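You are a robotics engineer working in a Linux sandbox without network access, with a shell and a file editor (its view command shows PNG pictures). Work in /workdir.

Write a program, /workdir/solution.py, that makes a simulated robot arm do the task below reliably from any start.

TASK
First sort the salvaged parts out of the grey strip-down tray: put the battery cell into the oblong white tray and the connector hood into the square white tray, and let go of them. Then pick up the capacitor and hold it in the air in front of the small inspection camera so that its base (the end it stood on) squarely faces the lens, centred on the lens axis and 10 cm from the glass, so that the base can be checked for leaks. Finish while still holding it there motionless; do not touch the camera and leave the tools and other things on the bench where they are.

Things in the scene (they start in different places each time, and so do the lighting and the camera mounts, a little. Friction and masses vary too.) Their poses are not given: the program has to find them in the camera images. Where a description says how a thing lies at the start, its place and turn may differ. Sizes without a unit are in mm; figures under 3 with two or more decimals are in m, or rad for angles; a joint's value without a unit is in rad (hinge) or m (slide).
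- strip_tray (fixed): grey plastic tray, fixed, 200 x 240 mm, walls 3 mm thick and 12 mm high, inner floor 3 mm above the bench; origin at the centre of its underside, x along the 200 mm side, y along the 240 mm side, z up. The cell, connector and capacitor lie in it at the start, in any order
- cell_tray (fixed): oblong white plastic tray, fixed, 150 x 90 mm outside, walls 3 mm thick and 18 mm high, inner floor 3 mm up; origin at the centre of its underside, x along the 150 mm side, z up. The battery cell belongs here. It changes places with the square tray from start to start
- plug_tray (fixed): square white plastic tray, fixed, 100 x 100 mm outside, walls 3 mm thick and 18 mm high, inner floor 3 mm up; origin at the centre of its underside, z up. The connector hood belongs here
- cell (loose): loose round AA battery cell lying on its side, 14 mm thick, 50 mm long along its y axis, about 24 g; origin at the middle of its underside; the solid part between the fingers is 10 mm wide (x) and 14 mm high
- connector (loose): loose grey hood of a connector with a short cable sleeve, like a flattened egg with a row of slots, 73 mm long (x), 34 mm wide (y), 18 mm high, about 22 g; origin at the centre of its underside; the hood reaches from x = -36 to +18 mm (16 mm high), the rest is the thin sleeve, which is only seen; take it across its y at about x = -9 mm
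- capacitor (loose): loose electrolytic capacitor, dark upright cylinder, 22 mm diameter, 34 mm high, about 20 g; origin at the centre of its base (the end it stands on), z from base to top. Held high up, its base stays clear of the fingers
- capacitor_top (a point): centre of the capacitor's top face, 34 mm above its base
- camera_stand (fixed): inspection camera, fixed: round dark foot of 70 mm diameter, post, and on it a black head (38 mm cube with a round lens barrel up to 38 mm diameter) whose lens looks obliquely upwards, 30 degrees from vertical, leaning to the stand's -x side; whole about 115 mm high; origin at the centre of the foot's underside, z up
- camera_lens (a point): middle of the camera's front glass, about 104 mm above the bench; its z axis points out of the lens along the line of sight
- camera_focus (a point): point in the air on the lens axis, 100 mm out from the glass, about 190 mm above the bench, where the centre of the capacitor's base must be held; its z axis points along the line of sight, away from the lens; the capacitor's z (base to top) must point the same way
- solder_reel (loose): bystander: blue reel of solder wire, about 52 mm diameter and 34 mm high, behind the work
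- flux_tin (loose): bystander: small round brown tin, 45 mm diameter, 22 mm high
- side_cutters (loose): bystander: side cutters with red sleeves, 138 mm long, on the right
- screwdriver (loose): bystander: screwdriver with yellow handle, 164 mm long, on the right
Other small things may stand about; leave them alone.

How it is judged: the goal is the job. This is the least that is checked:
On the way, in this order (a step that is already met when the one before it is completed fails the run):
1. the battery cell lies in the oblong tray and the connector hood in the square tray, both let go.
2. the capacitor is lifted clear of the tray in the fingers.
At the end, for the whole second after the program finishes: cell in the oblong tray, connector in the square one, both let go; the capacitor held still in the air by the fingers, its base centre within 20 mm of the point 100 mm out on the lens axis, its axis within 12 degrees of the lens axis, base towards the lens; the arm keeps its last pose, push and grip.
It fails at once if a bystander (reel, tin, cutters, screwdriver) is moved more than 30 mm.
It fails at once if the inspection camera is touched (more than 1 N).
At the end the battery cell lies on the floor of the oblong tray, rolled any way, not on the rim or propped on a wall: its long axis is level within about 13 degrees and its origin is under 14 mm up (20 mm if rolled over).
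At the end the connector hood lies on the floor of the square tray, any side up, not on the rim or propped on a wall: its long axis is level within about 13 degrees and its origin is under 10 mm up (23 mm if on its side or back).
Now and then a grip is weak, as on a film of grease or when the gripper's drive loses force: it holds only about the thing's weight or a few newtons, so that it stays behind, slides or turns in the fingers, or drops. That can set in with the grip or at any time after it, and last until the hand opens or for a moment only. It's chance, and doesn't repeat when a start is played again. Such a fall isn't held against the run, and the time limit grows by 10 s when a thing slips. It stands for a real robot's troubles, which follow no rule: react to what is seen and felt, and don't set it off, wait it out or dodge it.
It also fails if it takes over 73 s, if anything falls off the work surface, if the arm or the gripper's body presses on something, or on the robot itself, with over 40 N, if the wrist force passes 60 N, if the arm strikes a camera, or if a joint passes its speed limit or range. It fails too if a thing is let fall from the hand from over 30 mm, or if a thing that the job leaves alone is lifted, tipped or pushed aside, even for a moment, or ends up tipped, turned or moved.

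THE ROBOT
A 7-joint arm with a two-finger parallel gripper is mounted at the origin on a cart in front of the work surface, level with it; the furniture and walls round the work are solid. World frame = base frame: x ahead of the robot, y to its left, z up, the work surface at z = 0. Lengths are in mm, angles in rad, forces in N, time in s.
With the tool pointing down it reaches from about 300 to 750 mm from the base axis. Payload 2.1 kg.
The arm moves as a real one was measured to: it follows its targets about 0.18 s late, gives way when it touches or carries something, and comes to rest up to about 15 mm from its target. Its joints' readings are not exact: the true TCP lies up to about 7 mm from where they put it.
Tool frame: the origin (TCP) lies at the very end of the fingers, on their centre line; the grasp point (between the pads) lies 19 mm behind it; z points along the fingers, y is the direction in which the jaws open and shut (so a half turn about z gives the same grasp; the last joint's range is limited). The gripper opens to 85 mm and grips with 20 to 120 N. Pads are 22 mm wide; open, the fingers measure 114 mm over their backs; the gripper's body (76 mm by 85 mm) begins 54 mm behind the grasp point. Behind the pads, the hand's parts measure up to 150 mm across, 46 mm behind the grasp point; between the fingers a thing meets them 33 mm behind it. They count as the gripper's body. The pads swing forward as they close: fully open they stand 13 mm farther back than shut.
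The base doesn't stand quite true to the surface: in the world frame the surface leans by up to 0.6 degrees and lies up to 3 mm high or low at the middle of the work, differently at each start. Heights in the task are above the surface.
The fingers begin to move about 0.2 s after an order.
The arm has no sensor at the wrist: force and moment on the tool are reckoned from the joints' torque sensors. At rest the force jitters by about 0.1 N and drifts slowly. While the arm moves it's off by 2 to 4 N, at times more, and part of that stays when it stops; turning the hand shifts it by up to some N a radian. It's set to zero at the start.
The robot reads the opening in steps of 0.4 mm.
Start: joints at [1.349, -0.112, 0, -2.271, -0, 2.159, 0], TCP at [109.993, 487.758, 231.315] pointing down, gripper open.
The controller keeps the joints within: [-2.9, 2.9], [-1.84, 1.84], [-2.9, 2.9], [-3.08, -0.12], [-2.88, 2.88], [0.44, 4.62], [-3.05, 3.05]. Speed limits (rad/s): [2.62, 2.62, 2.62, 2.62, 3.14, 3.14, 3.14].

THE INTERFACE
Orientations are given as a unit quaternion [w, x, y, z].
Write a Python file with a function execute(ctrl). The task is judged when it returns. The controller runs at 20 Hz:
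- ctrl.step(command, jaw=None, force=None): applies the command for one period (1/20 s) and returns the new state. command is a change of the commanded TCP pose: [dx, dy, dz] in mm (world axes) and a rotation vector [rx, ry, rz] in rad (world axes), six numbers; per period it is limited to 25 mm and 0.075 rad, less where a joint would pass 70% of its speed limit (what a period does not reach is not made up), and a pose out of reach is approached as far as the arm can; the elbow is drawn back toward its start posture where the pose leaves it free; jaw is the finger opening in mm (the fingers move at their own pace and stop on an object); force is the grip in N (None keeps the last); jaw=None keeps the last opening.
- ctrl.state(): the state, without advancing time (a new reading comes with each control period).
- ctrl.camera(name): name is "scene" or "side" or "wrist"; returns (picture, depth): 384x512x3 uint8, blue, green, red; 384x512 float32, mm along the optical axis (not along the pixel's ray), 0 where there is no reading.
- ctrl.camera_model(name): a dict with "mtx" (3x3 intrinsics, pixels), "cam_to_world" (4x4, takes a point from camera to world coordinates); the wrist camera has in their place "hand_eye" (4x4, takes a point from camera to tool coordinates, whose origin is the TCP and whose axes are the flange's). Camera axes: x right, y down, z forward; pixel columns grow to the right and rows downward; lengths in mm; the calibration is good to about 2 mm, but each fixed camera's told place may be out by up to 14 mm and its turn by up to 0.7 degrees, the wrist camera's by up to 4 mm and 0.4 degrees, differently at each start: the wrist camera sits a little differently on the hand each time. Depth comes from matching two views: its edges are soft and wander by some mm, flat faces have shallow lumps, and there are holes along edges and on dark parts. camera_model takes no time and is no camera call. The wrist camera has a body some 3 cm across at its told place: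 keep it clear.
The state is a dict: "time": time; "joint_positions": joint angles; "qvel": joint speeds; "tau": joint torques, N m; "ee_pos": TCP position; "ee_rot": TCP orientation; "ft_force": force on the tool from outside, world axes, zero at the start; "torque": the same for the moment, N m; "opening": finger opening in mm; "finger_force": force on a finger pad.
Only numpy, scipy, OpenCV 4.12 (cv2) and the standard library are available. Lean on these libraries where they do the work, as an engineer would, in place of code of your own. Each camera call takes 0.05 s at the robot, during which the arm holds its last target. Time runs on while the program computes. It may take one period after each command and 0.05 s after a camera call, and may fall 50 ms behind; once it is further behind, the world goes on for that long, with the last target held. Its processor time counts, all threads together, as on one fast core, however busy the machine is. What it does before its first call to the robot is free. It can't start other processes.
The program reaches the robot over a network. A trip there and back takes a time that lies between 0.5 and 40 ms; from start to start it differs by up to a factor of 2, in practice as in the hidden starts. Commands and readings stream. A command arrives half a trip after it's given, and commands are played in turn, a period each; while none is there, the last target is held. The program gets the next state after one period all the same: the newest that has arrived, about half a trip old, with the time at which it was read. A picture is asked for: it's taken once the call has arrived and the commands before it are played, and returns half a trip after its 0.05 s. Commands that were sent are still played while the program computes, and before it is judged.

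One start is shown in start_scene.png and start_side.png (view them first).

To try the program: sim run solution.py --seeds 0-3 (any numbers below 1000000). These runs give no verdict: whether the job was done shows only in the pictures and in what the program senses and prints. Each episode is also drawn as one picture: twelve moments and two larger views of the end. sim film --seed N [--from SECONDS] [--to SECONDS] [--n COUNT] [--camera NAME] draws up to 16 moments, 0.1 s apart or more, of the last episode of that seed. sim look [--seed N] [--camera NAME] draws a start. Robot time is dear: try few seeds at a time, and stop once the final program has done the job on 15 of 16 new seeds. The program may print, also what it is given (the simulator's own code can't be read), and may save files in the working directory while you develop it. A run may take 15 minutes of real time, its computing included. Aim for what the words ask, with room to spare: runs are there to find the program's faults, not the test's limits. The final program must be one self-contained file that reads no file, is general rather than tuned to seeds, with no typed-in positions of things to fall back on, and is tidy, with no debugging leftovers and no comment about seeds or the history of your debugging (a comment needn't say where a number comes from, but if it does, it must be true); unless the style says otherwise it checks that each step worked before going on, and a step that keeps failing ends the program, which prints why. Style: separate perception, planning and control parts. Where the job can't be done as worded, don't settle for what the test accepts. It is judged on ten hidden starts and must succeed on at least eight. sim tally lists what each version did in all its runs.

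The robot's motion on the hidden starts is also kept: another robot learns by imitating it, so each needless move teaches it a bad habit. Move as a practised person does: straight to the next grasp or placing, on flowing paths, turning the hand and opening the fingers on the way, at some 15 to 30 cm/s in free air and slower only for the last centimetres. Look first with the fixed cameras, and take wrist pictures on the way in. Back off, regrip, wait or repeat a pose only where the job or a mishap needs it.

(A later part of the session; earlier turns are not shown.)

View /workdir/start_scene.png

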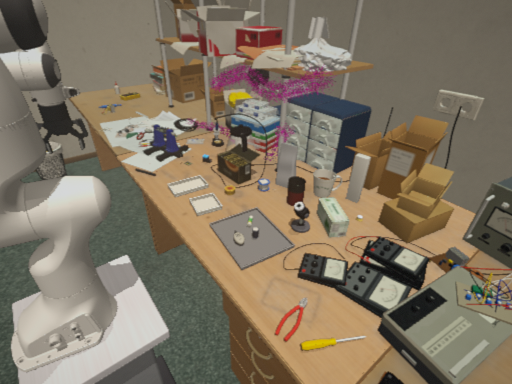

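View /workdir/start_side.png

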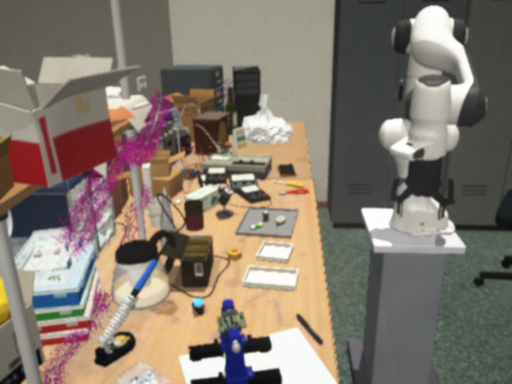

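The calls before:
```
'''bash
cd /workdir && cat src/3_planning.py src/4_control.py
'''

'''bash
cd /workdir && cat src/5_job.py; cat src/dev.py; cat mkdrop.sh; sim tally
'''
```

```text
# ======================================================================================
# Planning
# ======================================================================================

CRUISE_HEIGHT = 95.0            # of the fingertips above the bench between trays
CRUISE_SPEED = 270.0
TURN_RATES = np.array([1.2, 0.55, 0.3])     # yaw, pitch, roll; tilting is slow, as the wrist is then near straight
TIP_GAP = 4.0                   # left between the fingertips and the surface in a low grasp
BASE_OVERHANG = 12.0            # how far the capacitor's base sticks out of the fingers
PAD_HALF_WIDTH = 11.0
SLANT = np.radians(45)
STEEPEST_PITCH = np.radians(56)


class Path:
    """The hand's planned pose over time: a sum of smooth strokes, which may overlap, so that
    one move flows into the next and a goal can be corrected on the way."""

    def __init__(self, pose):
        self.origin = pose
        self.ramps = np.zeros((0, 8))       # start, duration, change of the six rates
        self.end = 0.0

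    def at(self, time):
        """Pose, velocity and acceleration."""
        duration, change = self.ramps[:, 1], self.ramps[:, 2:]
        phase = (time - self.ramps[:, 0]) / duration
        u = np.clip(phase, 0, 1)
        travel = duration * (u ** 3 - u ** 4 / 2 + np.maximum(phase - 1, 0))
        return self.origin + travel @ change, u * u * (3 - 2 * u) @ change, 6 * u * (1 - u) / duration @ change

    @property
    def goal(self):
        return self.at(self.end)[0]

    def stroke(self, change, start, ease_in, steady, ease_out):
        """Add a move that speeds up, runs steadily and slows down; returns when it ends."""
        rate = change / (ease_in / 2 + steady + ease_out / 2)
        slowing = start + ease_in + steady
        self.ramps = np.vstack([self.ramps, np.r_[start, ease_in, rate], np.r_[slowing, ease_out, -rate]])
        self.end = max(self.end, slowing + ease_out)
        return slowing + ease_out

    def steer(self, goal, now, deadline=0.0):
        """Bend the rest of the path to a corrected goal."""
        change = goal - self.goal
        half = max(0.24 + np.linalg.norm(change[:3]) / 160, np.max(np.abs(change[3:]) / TURN_RATES) * 1.5, (deadline - now) / 2)
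        self.stroke(change, now, half, 0, half)

    def brake(self, now, duration=0.45):
        pose, rate, _ = self.at(now)
        self.ramps = np.array([np.r_[now - 1, 1, rate], np.r_[now, duration, -rate]])
        self.origin = pose - rate / 2
        self.end = now + duration

    def rise(self, z, now):
        height = max(z - self.goal[2], 0)
        return self.stroke(height * np.eye(6)[2], now, 0.45, max(height / 200 - 0.6, 0), 0.75)

    def cross(self, goal, now, least=0.0):
        """Move level and turn the hand towards the goal; returns the time of arrival."""
        change = goal - self.goal
        change[2] = 0
        span = max(np.linalg.norm(change[:2]) / CRUISE_SPEED, np.linalg.norm(change[3:] / TURN_RATES), least / 2, 0.1)
        ease = min(0.65, np.sqrt(0.65 * span))
        return self.stroke(change, now, ease, max(span - ease, 0), ease)

    def swoop(self, goal, now, cruise_z):
        """Go across, no lower than `cruise_z`, and down onto the goal, the last centimetres slowly
        and straight down; returns the time at which the hand is over the goal and slowing."""
        if cruise_z > self.goal[2] + 20:
            now = self.rise(cruise_z, now) - 0.6
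        over = self.cross(goal, now)
        surplus = self.goal[2] - cruise_z
        if surplus > 25:
            glide = max(over - now, 0.5 + surplus / 180) / 2
            over = max(over, self.stroke(-surplus * np.eye(6)[2], now + 0.2, glide, 0, glide) - 0.2)
        drop = self.goal[2] - goal[2]
        return self.stroke(-drop * np.eye(6)[2], max(over - 0.5, now), 0.5, max(drop / 170 - 0.68, 0), 0.85) - 0.85


@dataclass
class Grasp:
    """A way to take a part, stated relative to the part so that it follows a better sighting."""
    turn: float                 # hand yaw less the part's; the hand yaw itself for a standing capacitor
    width: float
    margin: float               # by which the fingers are opened wider than that
    pitch: float = 0.0
    shift: float = 0.0          # of the hand along its own x
    gap: float = TIP_GAP        # under the fingers

    @property
    def opening(self):
        return self.width + self.margin

    def pose(self, part, near_yaw):
        yaw = self.turn if part.upright else near_yaw + wrap(part.yaw + self.turn - near_yaw, np.pi)
        underside = max(part.support, part.centre[2] - part.size[2] - 3)
        setback = 13 * (self.width / 85) ** 2.5         # of the fingertips from the TCP, when so far open
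        z = underside + self.gap + PAD_HALF_WIDTH * abs(np.sin(self.pitch)) - setback
        return np.r_[part.centre[:2] + self.shift * heading(yaw), z, yaw, self.pitch, 0]


def clearance(pose, opening, obstacles):
    """Least distance from the hand, modelled as a stack of boxes, to the obstacle points."""
    finger = opening / 2
    boxes = np.array([                      # centre and half size in tool coordinates
        [0, 0, -10, 11, finger + 8, 10], [0, 0, -30, 14, finger + 18, 10], [0, 0, -50, 20, finger + 32, 10],
        [0, 0, -90, 20, 72, 30], [0, 0, -120, 38, 43, 47], [-68, 24, -142, 20, 20, 20], [0, 0, -230, 60, 60, 70]])
    close = obstacles[np.linalg.norm(obstacles[:, :2] - pose[:2], axis=1) < 115 + 250 * abs(np.sin(pose[4]))]
    local = orientation(pose).inv().apply(close - pose[:3])
    return box_distance(local[:, None] - boxes[:, :3], boxes[:, 3:]).min(initial=50)


def within_reach(pose):
    """Whether the arm's wrist can get to where this pose needs it, with some bend to spare."""
    fingers = orientation(pose).apply(UP)
    reach = pose[:3] - (TOOL_LENGTH + LINKS[6][1]) * fingers - LINKS[0][1] * UP
    along = reach @ fingers
    return np.hypot(along, np.linalg.norm(reach - along * fingers) - LINKS[6][0]) < 700


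def turning_cost(pose, from_yaw):
    """Little turning and a last joint near the middle of its range make a pose cheap."""
    twist = abs(pose[3] - bearing(pose))
    return abs(pose[3] - from_yaw) + 0.6 * twist if twist < 2.5 else np.inf


def pose_cost(pose, opening, obstacles, from_yaw):
    room = clearance(pose, opening, obstacles)
    if room < 0.5 or not within_reach(pose):
        return np.inf
    return turning_cost(pose, from_yaw) + 0.3 * max(10 - room, 0)


def travel_height(start, goal, opening, bench):
    """The lowest z at which the hand passes well clear of all tall things."""
    tall = np.vstack([bench.clutter, bench.lens.outline()])
    tall = tall[tall[:, 2] > bench.level + 50]
    poses = np.linspace(start, goal, int(np.linalg.norm(goal[:2] - start[:2]) / 50) + 3)
    for height in (CRUISE_HEIGHT, 140, 190):
        poses[:, 2] = bench.level + height
        if all(clearance(pose, opening, tall) > 15 for pose in poses):
            break
    return poses[0, 2]


def grasp_options(part, lens):
    """Grasps, each with the cost of resorting to it. A capacitor that has fallen over is taken
    at a slant, so that a swing of the hand can stand it up again."""
    length, width, _ = part.size
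    options = []
    if part.upright:
        for turn in np.radians([0, 20, -20, 45, -45, 70, -70, 90, -90]):
            for pitch in (SLANT, -SLANT) if part.inverted else (0,):
                grasp = Grasp(bearing(-lens.axis) + turn, width, 28, pitch, 4 * np.sign(pitch), BASE_OVERHANG)
                options.append((1.2 * abs(turn), grasp))
        return options
    for turn in (0, np.pi):
        for margin, cost in ((26, 0), (18, 0.7), (11, 1.5)):
            if part.kind == "capacitor":
                options.append((cost, Grasp(turn, width, margin, -np.cos(turn) * SLANT, -3 * np.cos(turn), 2.5)))
                cost += 5
            options.append((cost, Grasp(turn, width, margin)))
        awkward = 8 if part.kind == "capacitor" else 3
        for skew in np.radians([0, -15, 15]):
            cost = awkward + 6 * abs(skew)
            options += [(cost, Grasp(turn + skew, width, 12 + 25 * abs(skew), shift=shift)) for shift in (0, -10, 10)]
            options += [(cost + 2, Grasp(turn + skew + np.pi / 2, length, 16, shift=shift)) for shift in (0, -4, 4, -8, 8)]
        options.append((awkward + 5, Grasp(turn, width, 18, gap=10)))
    return options


def choose_grasp(bench, kind, from_yaw):
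    """The cheapest grasp as (cost, grasp, pose)."""
    part, obstacles = bench.parts[kind], bench.obstacles(besides=kind)
    obstacles = obstacles[np.linalg.norm(obstacles[:, :2] - part.centre[:2], axis=1) < 300]
    best = (np.inf, None, None)
    for preference, grasp in sorted(grasp_options(part, bench.lens), key=lambda option: option[0]):
        if preference >= best[0]:
            break
        radial = bearing(part.centre)
        pose = grasp.pose(part, radial + wrap(part.yaw + grasp.turn - radial))
        cost = preference + pose_cost(pose, grasp.opening, obstacles, from_yaw)
        if cost < best[0]:
            best = (cost, grasp, pose)
    return best


def sorting_order(bench, from_yaw):
    """The farther tray first, so that nothing is carried over a filled one, unless that part is hemmed in."""
    def rank(kind):
        distance = np.linalg.norm(bench.trays[BELONGS_IN[kind]].centre - bench.trays["strip"].centre)
        return max(choose_grasp(bench, kind, from_yaw)[0], 4), -distance
    return sorted(BELONGS_IN, key=rank)


def choose_yaw(pose_at, opening, obstacles, from_yaw):
    """The yaw nearest to the present one that suits the arm and leaves room round the hand."""
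    best_cost, best_yaw = np.inf, None
    for turn in sorted(np.radians(np.arange(-120, 121, 15)), key=abs):
        pose = pose_at(from_yaw + turn)
        if turning_cost(pose, from_yaw) < best_cost:
            cost = pose_cost(pose, opening, obstacles, from_yaw)
            if cost < best_cost:
                best_cost, best_yaw = cost, pose[3]
    if best_yaw is None:
        raise Failure("there is no room for the hand where the part must go")
    return best_yaw


def viewing_pose(place, level):
    """A pose high above the work from which the wrist camera sees the surroundings of a place."""
    return np.r_[place[:2], level + 185, bearing(place), 0.35, 0]


def end_viewing_pose(part, level):
    """A pose from which the wrist camera sees one end of a lying part."""
    pose = viewing_pose(part.centre, level)
    pose[3] += wrap(part.yaw - pose[3], np.pi)
    pose[:2] -= 70 * heading(pose[3])
    return pose


def placing_pose(tray, grip_height, overhang, yaw):
    """Lay a part, whose middle is at `overhang` in the hand's level frame, in the tray's middle."""
    return np.r_[tray.centre[:2] - to_local(overhang, 0, -yaw), tray.centre[2] + TRAY_FLOOR + grip_height + 0.5, yaw, 0, 0]


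def setting_down_pose(tray, hold, yaw):
    """Stand the held capacitor in the tray, or lay it there if it is too far turned for that."""
    pitch = hold.angle if abs(hold.angle) < STEEPEST_PITCH else hold.angle - np.sign(hold.angle) * np.pi / 2
    length, diameter, _ = PARTS["capacitor"]
    pose = np.r_[tray.centre + TRAY_FLOOR * UP, yaw, pitch, 0]
    half_height = length / 2 if pitch == hold.angle else diameter / 2
    pose[2] += max(half_height + 0.5 - orientation(pose).apply(hold.centre)[2], 1 + PAD_HALF_WIDTH * abs(np.sin(pitch)))
    return pose


def showing_pose(lens, hold, near_pose):
    """Put the capacitor's base at the focus and its axis on the line of sight, turning least."""
    rotation = orientation(near_pose)
    rotation = Rotation.align_vectors(lens.axis, rotation.apply(hold.axis))[0] * rotation
    return pose_of(lens.focus - rotation.apply(hold.base), rotation, near_pose[3])


# ======================================================================================
# Control
# ======================================================================================

PERIOD = 0.05
# Modified Denavit-Hartenberg parameters (a, d, alpha) of the arm.
LINKS = [(0, 333, 0), (0, 0, -np.pi / 2), (0, 316, np.pi / 2), (82.5, 0, np.pi / 2),
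         (-82.5, 384, -np.pi / 2), (0, 0, np.pi / 2), (88, 107, np.pi / 2)]
TOOL_LENGTH = 173.4
GRIP_FORCE = 40.0
JAW_LEAD = 0.25                 # the fingers are ordered this long before the path ends


def jacobian(joints, tcp):
    """TCP velocity and spin, in world axes, per unit rate of each joint."""
    frame, frames = np.eye(4), []
    for (a, d, alpha), angle in zip(LINKS, joints):
        (ca, sa), (c, s) = heading(alpha), heading(angle)
        frame = frame @ [[c, -s, 0, a], [s * ca, c * ca, -sa, -sa * d], [s * sa, c * sa, ca, ca * d], [0, 0, 0, 1]]
        frames.append(frame)
    axes, origins = np.array(frames)[:, :3, 2], np.array(frames)[:, :3, 3]
    return np.vstack([np.cross(axes, tcp - origins).T, axes.T])


def twist_between(start, end):
    """The shift and rotation vector from one (position, rotation) to another."""
    return np.r_[end[0] - start[0], (end[1] * start[1].inv()).as_rotvec()]


def twisted(place, twist):
    return place[0] + twist[:3], Rotation.from_rotvec(twist[3:]) * place[1]


def place_of(pose):
    return pose[:3], orientation(pose)


def measured_place(state):
    return state["ee_pos"], Rotation.from_quat(state["ee_rot"], scalar_first=True)


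class Arm:
    """Makes the hand follow a Path, making up for the arm's lag and its joints' friction."""
    DELAY = 0.15                # by which the hand trails the path
    # How far the target must lead the hand, outwards, sideways and upwards: per unit of
    # velocity, per unit of acceleration, and for the friction of joints 2, 4 and 6.
    DAMPING = np.array([[0.105, 0, -0.025], [0, 0.08, 0], [-0.01, 0, 0.095]])
    INERTIA = np.array([0.003, 0.008, 0.010])
    FRICTION = np.array([[1.8, 5.2, 1.3], [0, 0, 0], [-3.5, 1.0, -0.2]])
    TURN_DAMPING = 0.09
    INTEGRAL_GAIN = 2.0
    DEAD_BAND = np.array([0.3] * 3 + [0.003] * 3)
    MOST_ERROR = np.array([4.0] * 3 + [0.02] * 3)       # more than this does not speed up the integral
    MOST_TRIM = np.array([20.0] * 3 + [0.15] * 3)
    MOST_JOINT_STEP = 0.62 * PERIOD * np.array([2.62] * 4 + [3.14] * 3)

    def __init__(self, ctrl):
        self.ctrl = ctrl
        self.state = ctrl.state()
        self.target = measured_place(self.state)
        self.path = Path(pose_of(*self.target, bearing(self.target[0])))
        self.now = 0.0
        self.jaw = self.state["opening"]
        self.error, self.trim, self.sliding = np.zeros(6), np.zeros(6), np.zeros(3)

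    def step(self, lead=0.0, integrate=True):
        """Play one period of the path, aiming `lead` further ahead than usual."""
        measured = measured_place(self.state)
        matrix = jacobian(self.state["joint_positions"], measured[0])
        inverse = np.linalg.pinv(matrix)
        self.error = twist_between(measured, place_of(self.path.at(self.now - self.DELAY)[0]))
        felt = self.error - np.clip(self.error, -self.DEAD_BAND, self.DEAD_BAND)
        pose, rate, acceleration = self.path.at(self.now + lead)
        velocity = twist_between(place_of(pose), place_of(pose + 0.01 * rate)) / 0.01
        sliding = np.tanh(inverse @ (velocity + felt * integrate) / 0.025)[[1, 3, 5]]
        self.sliding += 0.6 * (sliding - self.sliding)
        radial = Rotation.from_euler("z", bearing(pose)).as_matrix()
        push = radial @ (self.DAMPING @ (rate[:3] @ radial) + self.INERTIA * (acceleration[:3] @ radial)
                         + self.FRICTION @ self.sliding)
        if integrate:
            change = self.INTEGRAL_GAIN * PERIOD * np.clip(felt, -self.MOST_ERROR, self.MOST_ERROR)
            self.trim = np.clip(self.trim + change, -self.MOST_TRIM, self.MOST_TRIM)
        aim = twisted(place_of(pose), np.r_[push, self.TURN_DAMPING * velocity[3:]] + self.trim)
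        command = twist_between(self.target, aim)
        command /= max(1, np.linalg.norm(command[:3]) / 24, np.linalg.norm(command[3:]) / 0.072,
                       np.max(np.abs(inverse @ command) / self.MOST_JOINT_STEP))
        self.target = twisted(self.target, command)
        self.update(self.ctrl.step(command, jaw=self.jaw, force=GRIP_FORCE))

    def update(self, state):
        """Take in a new state; the path waits if much time has gone by without commands."""
        self.now += min(state["time"] - self.state["time"], 2 * PERIOD)
        self.state = state

    def follow(self, until, watch=None):
        """Follow the path until a time, or until `watch` returns true; tells whether it did."""
        while self.now < until:
            self.step()
            if watch and watch():
                return True
        return False

    def finish(self, watch=None, early=0.0):
        """Follow the path to its end, or so much earlier, and longer if the hand is off the path."""
        stopped = self.follow(self.path.end - early, watch)
        while not stopped and np.linalg.norm(self.error[:3]) > 4.5 and self.now < self.path.end + 0.8:
            stopped = self.follow(self.now + PERIOD / 2, watch)
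        return stopped

    def settle(self, watch):
        """Hold the target until the hand is at rest."""
        for _ in range(20):
            before = measured_place(self.state)
            self.step(integrate=False)
            watch()
            if np.all(np.abs(twist_between(before, measured_place(self.state))) < self.DEAD_BAND / 2):
                break

    def stop_here(self):
        """Give up the rest of the path and stay where the hand is, without pressing."""
        self.path = Path(pose_of(*measured_place(self.state), self.path.at(self.now)[0][3]))
        self.path.end = self.now
        self.trim[2] = max(self.trim[2], 0)

    def wrist_picture(self):
        """Picture, depth and the tool's pose at the moment they were taken."""
        self.step(lead=PERIOD / 2)
        before = self.state
        picture, depth = self.ctrl.camera("wrist")
        self.update(self.ctrl.state())
        gap = max(self.state["time"] - before["time"], PERIOD)
        start = measured_place(before)
        place = twisted(start, (1 - PERIOD / gap) * twist_between(start, measured_place(self.state)))
        return picture, depth, rigid(*place)

    def close(self):
        """Shut the fingers and wait until they have stopped."""
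        self.jaw, ordered, openings = 0.0, self.now, [self.state["opening"]]
        while self.now < ordered + 1.5:
            self.step(integrate=self.now < ordered + 0.3)
            openings.append(self.state["opening"])
            recent = openings[-2:] if self.state["finger_force"] > GRIP_FORCE / 2 else openings[-5:]
            if np.ptp(recent) < 0.5 and openings[-1] < openings[0] - 2:
                break

    def grip_is_weak(self):
        return self.state["finger_force"] < GRIP_FORCE / 4

    def release(self, gap):
        """Open the fingers by a gap and wait until they are clear of what they held."""
        held = self.state["opening"]
        self.jaw = min(held + gap, 85)
        return self.follow(self.now + 1.0, lambda: self.state["opening"] > held + gap / 2)


class Touch:
    """Tells when the hand is pushed upwards, by the force's change from its recent level."""
    THRESHOLD = 8.0

    def __init__(self, arm):
        self.arm, self.level = arm, arm.state["ft_force"][2]

    def __call__(self):
        push = self.arm.state["ft_force"][2] - self.level
        self.level += 0.05 * push
        return push > self.THRESHOLD
```

```text
# ======================================================================================
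# The job
# ======================================================================================

ATTEMPTS = 6
RELEASE_GAP = 14.0              # by which the fingers open to let go


class Mishap(Exception):
    """A step went wrong with a part, in a way that can be made good; the hand holds nothing."""

    def __init__(self, kind, what):
        super().__init__(f"the {kind} {what}")
        self.kind = kind


class Job:
    def __init__(self, ctrl):
        self.wrist = ctrl.camera_model("wrist")
        self.hand_eye = calibrate_wrist(ctrl.camera("wrist")[1], self.wrist, ctrl.state()["opening"])
        self.bench = survey(SceneView(*ctrl.camera("scene"), ctrl.camera_model("scene")))
        self.arm = Arm(ctrl)
        self.held_width = 0.0       # opening at which the fingers last shut on a part
        self.hold = None            # how the capacitor sits in the fingers
        self.just_placed = None     # a part that is yet to be seen in its tray

    def run(self):
        todo = sorting_order(self.bench, self.arm.path.goal[3]) + ["capacitor"]
        mishaps = dict.fromkeys(PARTS, 0)
        while todo:
            try:
                if todo[0] in BELONGS_IN:
                    self.sort(todo[0])
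                else:
                    self.show_capacitor()
                todo.pop(0)
            except Mishap as mishap:
                print(f"{self.arm.state['time']:.1f} s: {mishap}")
                mishaps[mishap.kind] += 1
                if mishaps[mishap.kind] == ATTEMPTS:
                    raise Failure(f"{ATTEMPTS} attempts went wrong; in the last, {mishap}") from None
                self.search(mishap.kind)
                todo = [kind for kind in todo if kind != mishap.kind]
                if not self.bench.is_sorted(mishap.kind):
                    todo.insert(0, mishap.kind)

    # ---- Looking ----

    def look(self):
        picture, depth, tool_pose = self.arm.wrist_picture()
        return WristView(picture, depth, self.wrist["mtx"], self.hand_eye, tool_pose, self.bench)

    def sight(self, kind):
        """Correct the parts round this one from a wrist picture; tells whether it lies as expected."""
        known = self.bench.parts
        found = find_parts(self.look(), self.bench, known[kind].centre, 180)
        found = {name: part for name, part in found.items() if part.matches(known[name])}
        if found and not self.bench.registered:
            self.bench.register(np.mean([part.centre - known[name].centre for name, part in found.items()], axis=0))
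        for name, part in found.items():
            if not part.ends_known:
                part.yaw = known[name].yaw + wrap(part.yaw - known[name].yaw, np.pi)
                part.ends_known = known[name].ends_known
            known[name] = part
        return kind in found

    def spot(self, kind):
        """Take a part's pose afresh from a wrist picture, wherever it is; tells whether it was seen."""
        bench, view = self.bench, self.look()
        part = find_parts(view, bench, self.arm.state["ee_pos"], 350).get(kind)
        if part:
            bench.parts[kind] = part
            bench.trays = {name: refine_tray(view, tray) for name, tray in bench.trays.items()}
        return part is not None

    def spot_from(self, kind, pose):
        arm = self.arm
        if pose[2] > arm.path.goal[2] + 20:
            arm.follow(arm.path.rise(pose[2], arm.now) - 0.7)
        arm.path.cross(pose, arm.now)
        arm.finish()
        return self.spot(kind)

    def search(self, kind):
        """Find a part again after a mishap: below the hand first, then over the rest of the work."""
        arm, bench = self.arm, self.bench
        arm.path.brake(arm.now)
        arm.path.rise(bench.level + CRUISE_HEIGHT, arm.now)
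        arm.follow(arm.now + 0.3)
        arm.jaw = 60.0
        arm.finish()
        others = sorted([bench.lens.centre, *(tray.centre for tray in bench.trays.values())],
                        key=lambda place: np.linalg.norm(place[:2] - bench.parts[kind].centre[:2]))
        poses = [viewing_pose(place, bench.level) for place in (bench.parts[kind].centre, *others)]
        if not (self.spot(kind) or any(self.spot_from(kind, pose) for pose in poses)):
            raise Failure(f"the {kind} is lost: it is nowhere to be seen")
        if not bench.parts[kind].ends_known:
            self.spot_from(kind, end_viewing_pose(bench.parts[kind], bench.level))

    def check_placed(self):
        """Look back at the last part while leaving for the next."""
        kind, self.just_placed = self.just_placed, None
        if not lies_flat_in(self.look(), self.bench.trays[BELONGS_IN[kind]], kind):
            raise Mishap(kind, "is not seen lying flat in its tray")

    def check_hold(self, view):
        """Update the capacitor's pose in the fingers; returns how far its base has moved."""
        last, self.hold = self.hold, find_hold(view, self.hold)
        if self.hold is None:
            raise Mishap("capacitor", "is not seen between the fingers")
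        return np.linalg.norm(self.hold.base - last.base)

    # ---- Picking and placing ----

    def swoop(self, goal, opening):
        path = self.arm.path
        return path.swoop(goal, self.arm.now, travel_height(path.goal, goal, opening, self.bench))

    def pick(self, kind):
        """Swoop on a part, correcting the aim from wrist pictures, and grip it; returns the hand's pose."""
        arm, bench = self.arm, self.bench
        _, grasp, goal = choose_grasp(bench, kind, arm.path.goal[3])
        if grasp is None:
            raise Failure(f"there is no room for the fingers round the {kind}")
        over = self.swoop(goal, grasp.opening)
        arm.jaw = max(grasp.opening, arm.jaw) if self.just_placed else grasp.opening
        if self.just_placed:
            arm.follow(arm.now + 0.35)
            self.check_placed()
            arm.jaw = grasp.opening
        for moment in (-0.2, 0) if bench.registered else (-0.95, -0.55, -0.2, 0):
            arm.follow(over + moment)
            seen = self.sight(kind)
            arm.path.steer(grasp.pose(bench.parts[kind], arm.path.goal[3]), arm.now, over)
            if seen and moment >= -0.2:
                break
        goal = arm.path.goal
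        late = goal - arm.path.at(over + 0.35)[0]       # still to go when the fingers get down to the part
        if not seen or np.linalg.norm(late[:2]) > grasp.margin / 2 or abs(late[3]) > np.radians(15):
            raise Mishap(kind, "is not where it was expected")
        if arm.finish(Touch(arm), JAW_LEAD):
            arm.stop_here()
            if arm.path.goal[2] > goal[2] + 6:
                raise Mishap(kind, "was missed: the fingers came down on something")
        self.grip(kind, grasp.width)
        return arm.path.goal

    def grip(self, kind, width):
        """Shut the fingers on a part, a second time if they press too little."""
        arm = self.arm
        for _ in range(2):
            arm.close()
            self.held_width = arm.state["opening"]
            fits = abs(self.held_width - width) < 8
            if fits and not arm.grip_is_weak():
                return
            arm.release(RELEASE_GAP)
            if not fits:
                break
        raise Mishap(kind, f"is poorly gripped, at an opening of {self.held_width:.1f} mm")

    def guard(self, kind):
        """A watch that raises a Mishap when the fingers shut on nothing."""
        def watch():
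            if self.arm.state["opening"] < self.held_width / 2:
                self.bench.parts[kind].centre[:2] = self.arm.state["ee_pos"][:2]
                raise Mishap(kind, "slipped out of the fingers")
        return watch

    def lift(self, z, watch=None):
        """Start upwards, and return once the hand is clear enough to move sideways too."""
        self.arm.path.rise(z, self.arm.now)
        return self.arm.follow(self.arm.now + 0.3, watch)

    def put_down(self, kind, tray_kind, pose_at, inspect=None):
        """Carry the held part to a tray, correcting the aim from a wrist picture, and let go."""
        arm, trays, guard = self.arm, self.bench.trays, self.guard(kind)
        opening = self.held_width + RELEASE_GAP
        yaw = choose_yaw(lambda yaw: pose_at(trays[tray_kind], yaw), opening,
                         self.bench.obstacles(besides=kind), arm.path.goal[3])
        over = self.swoop(pose_at(trays[tray_kind], yaw), opening)
        arm.follow(over - 0.3, guard)
        view = self.look()
        trays[tray_kind] = refine_tray(view, trays[tray_kind])
        if inspect:
            inspect(view)
        arm.path.steer(pose_at(trays[tray_kind], yaw), arm.now, over)
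        goal = arm.path.goal
        arm.follow(arm.path.end, lambda: guard() or arm.state["ee_pos"][2] < goal[2] + 25)
        touch = Touch(arm)
        if arm.finish(lambda: guard() or touch(), JAW_LEAD / 2):
            arm.stop_here()
        if arm.state["ee_pos"][2] > goal[2] + 25:
            raise Failure(f"something is in the way of the {kind} above the {tray_kind} tray")
        if not arm.release(RELEASE_GAP):
            raise Failure("the fingers do not open")
        self.bench.parts[kind].centre[:2] = goal[:2]

    def carry(self, kind, grip, tray_kind):
        """Lift a part that was gripped from straight above and lay it in the middle of a tray."""
        part = self.bench.parts[kind]
        middle = part.centre[:2] + heading(part.yaw) * (SLEEVE / 2 if kind == "connector" else 0)
        overhang, grip_height = to_local(middle, grip[:2], grip[3]), grip[2] - part.support
        self.lift(self.bench.level + CRUISE_HEIGHT, self.guard(kind))
        self.put_down(kind, tray_kind, lambda tray, yaw: placing_pose(tray, grip_height, overhang, yaw))

    def sort(self, kind):
        self.carry(kind, self.pick(kind), BELONGS_IN[kind])
        self.lift(self.bench.level + CRUISE_HEIGHT)
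        self.just_placed = kind

    # ---- Showing the capacitor ----

    def show_capacitor(self):
        """Take the capacitor to the lens or, if that takes a better grip, set it down for one."""
        arm, kind = self.arm, "capacitor"
        grip = self.pick(kind)
        part = self.bench.parts[kind]
        if not part.upright and abs(grip[4]) < SLANT / 2:
            self.carry(kind, grip, "strip")
            raise Mishap(kind, "was moved to where there is room to stand it up")
        self.hold = expected_hold(part, grip)
        if part.upright and not part.inverted:
            if self.present():
                return
            arm.path.brake(arm.now)
            trouble = "its grip was giving way"
        else:
            self.lift(self.bench.level + CRUISE_HEIGHT, self.guard(kind))
            arm.follow(arm.now + 0.3, self.guard(kind))
            trouble = "it had fallen over"
        if arm.state["ee_pos"][2] > grip[2] + 35:
            self.check_hold(self.look())
        self.put_down(kind, "strip", lambda tray, yaw: setting_down_pose(tray, self.hold, yaw), self.check_hold)
        raise Mishap(kind, f"was set down for a new grip, as {trouble}")

    def present(self):
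        """Bring the capacitor to rest at the focus, as seen from the wrist; false if the grip gives way."""
        arm, path, bench, guard = self.arm, self.arm.path, self.bench, self.guard("capacitor")
        goal = showing_pose(bench.lens, self.hold, np.r_[path.goal[:3], bearing(-bench.lens.axis), LENS_TILT, 0])
        self.lift(goal[2], guard)
        path.cross(goal, arm.now, least=path.end - arm.now)
        if arm.follow(path.end - 0.15, lambda: guard() or arm.grip_is_weak()):
            return False
        slides = 0
        for attempt in range(8):
            view = self.look()
            sliding = self.check_hold(view) > 1.5 and attempt > 0
            slides += sliding
            if arm.grip_is_weak() or not self.hold.is_fit_to_show() or slides > 1:
                return False
            lens = refine_lens(view, bench.lens)
            bench.lens = lens or bench.lens
            off_focus, off_axis = misalignment(bench.lens, self.hold, view.tool_pose)
            if lens and attempt > 0 and not sliding and off_focus < 5 and off_axis < np.radians(3):
                print(f"done: the capacitor's base is seen {off_focus:.1f} mm from the focus "
                      f"and {np.degrees(off_axis):.1f} degrees from the lens axis")
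                return True
            goal = showing_pose(bench.lens, self.hold, path.goal)
            if attempt > 0 and not lens:
                goal[:3] += 15 * orientation(goal).apply([1, 0, -1])
            path.steer(goal, arm.now, path.end)
            arm.finish(guard)
            arm.settle(guard)
        raise Failure("the capacitor could not be lined up with the lens")


def execute(ctrl):
    try:
        Job(ctrl).run()
    except Failure as failure:
        print(f"stopped: {failure}")

import pickle, os, time as _time, traceback
_execute = execute
class _Rec:
    def __init__(s,c): s.c=c; s.log=[]; s.pics=[]; s.job=None
    def state(s): return s.c.state()
    def camera_model(s,n): return s.c.camera_model(n)
    def camera(s,n):
        r=s.c.camera(n); s.pics.append((n,r,s.c.state())); return r
    def step(s,cmd,jaw=None,force=None):
        a=s.job.arm; e=a.error.copy(); ref=a.path.at(a.now-a.DELAY)[0]; tr=a.trim.copy()
        st=s.c.step(cmd,jaw=jaw,force=force); s.log.append((st,np.array(cmd),jaw,e,ref,tr)); return st
def execute(ctrl):
    r=_Rec(ctrl); views=[]; job=None
    np.set_printoptions(precision=1,suppress=True,linewidth=200)
    try:
        job=r.job=Job(r); lens0=job.bench.lens.axis.copy()
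        w=job.arm.wrist_picture
        def wp():
            o=w(); views.append((len(r.pics)-1,o[2],pickle.dumps(([vars(t) for t in job.bench.trays.values()],[vars(t) for t in job.bench.parts.values()],vars(job.bench.lens),job.bench.level,vars(job.hold) if getattr(job,'hold',None) else None)))); return o
        job.arm.wrist_picture=wp
        if 'hook' in globals(): hook(job,r)
        job.run()
        print('azimuth scene/wrist',np.degrees([bearing(-lens0),bearing(-job.bench.lens.axis)]),job.hold)
    except Failure as f: print('stopped:',f)
    except Exception: print(traceback.format_exc())
    name=f"data/r{int(_time.time()*1000)%10**9}.pkl"; print(name)
    pickle.dump(dict(log=r.log,pics=r.pics,views=views,he=job and job.hand_eye,scene_m=ctrl.camera_model('scene'),wrist_m=ctrl.camera_model('wrist')),open(name,'wb'))
# usage: mkdrop.sh kind condition  -> drop.py
cat dev.py > drop.py
cat >> drop.py <<F
def hook(job,r):
    st={'n':0,'kind':None,'armed':True,'from':None}
    close=job.arm.close; pick=job.pick; step=r.c.step
    def p(kind):
        st['kind']=None; o=pick(kind); st['kind']=kind; st['from']=o.copy(); return o
    job.pick=p
    class C:
        def __getattr__(s,k): return getattr(c0,k)
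        def step(s,cmd,jaw=None,force=None):
            if st['kind']=='$1' and st['armed']:
                pos=job.arm.state['ee_pos']; up=pos[2]-st['from'][2]; far=np.linalg.norm(pos[:2]-st['from'][:2])
                if $2: st['armed']=False; st['n']=${3:-7}; print('DROP at',job.arm.state['time'],pos)
            if st['n']>0: st['n']-=1; jaw=job.held_width+10
            return c0.step(cmd,jaw=jaw,force=force)
    c0=r.c; r.c=C()
F
version 1, probe.py: 4 runs, on seeds 0-3; peak wrist force 0 N, highest fall 0 mm, largest shift of a thing to be left alone 0 mm
version 2, probe.py: 32 runs, on seeds 4-11,100-123; peak wrist force 0 N, highest fall 0 mm, largest shift of a thing to be left alone 0 mm
version 3, probe2.py: 1 runs, on seeds 0; peak wrist force 2 N, highest fall 0 mm, largest shift of a thing to be left alone 0 mm
version 4, dev.py: 1 runs, on seeds 0; peak wrist force 36 N, highest fall 0 mm, largest shift of a thing to be left alone 0 mm
version 5, dev.py: 1 runs, on seeds 1; peak wrist force 5 N, highest fall 1 mm, largest shift of a thing to be left alone 0 mm
version 6, dev.py: 4 runs, on seeds 2-5; peak wrist force 6 N, highest fall 1 mm, largest shift of a thing to be left alone 0 mm
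version 7, drop.py: 2 runs, on seeds 2-3; peak wrist force 6 N, highest fall 46 mm, largest shift of a thing to be left alone 0 mm
version 8, look.py: 1 runs, on seeds 3; peak wrist force 4 N, highest fall 10 mm, largest shift of a thing to be left alone 0 mm
version 9, drop.py: 2 runs, on seeds 2-3; peak wrist force 7 N, highest fall 46 mm, largest shift of a thing to be left alone 0 mm
version 10, drop1.py: 2 runs, on seeds 6-7; peak wrist force 7 N, highest fall 75 mm, largest shift of a thing to be left alone 0 mm
version 11, drop.py: 2 runs, on seeds 8-9; peak wrist force 6 N, highest fall 61 mm, largest shift of a thing to be left alone 0 mm
The program as it stands hasn't run.
```

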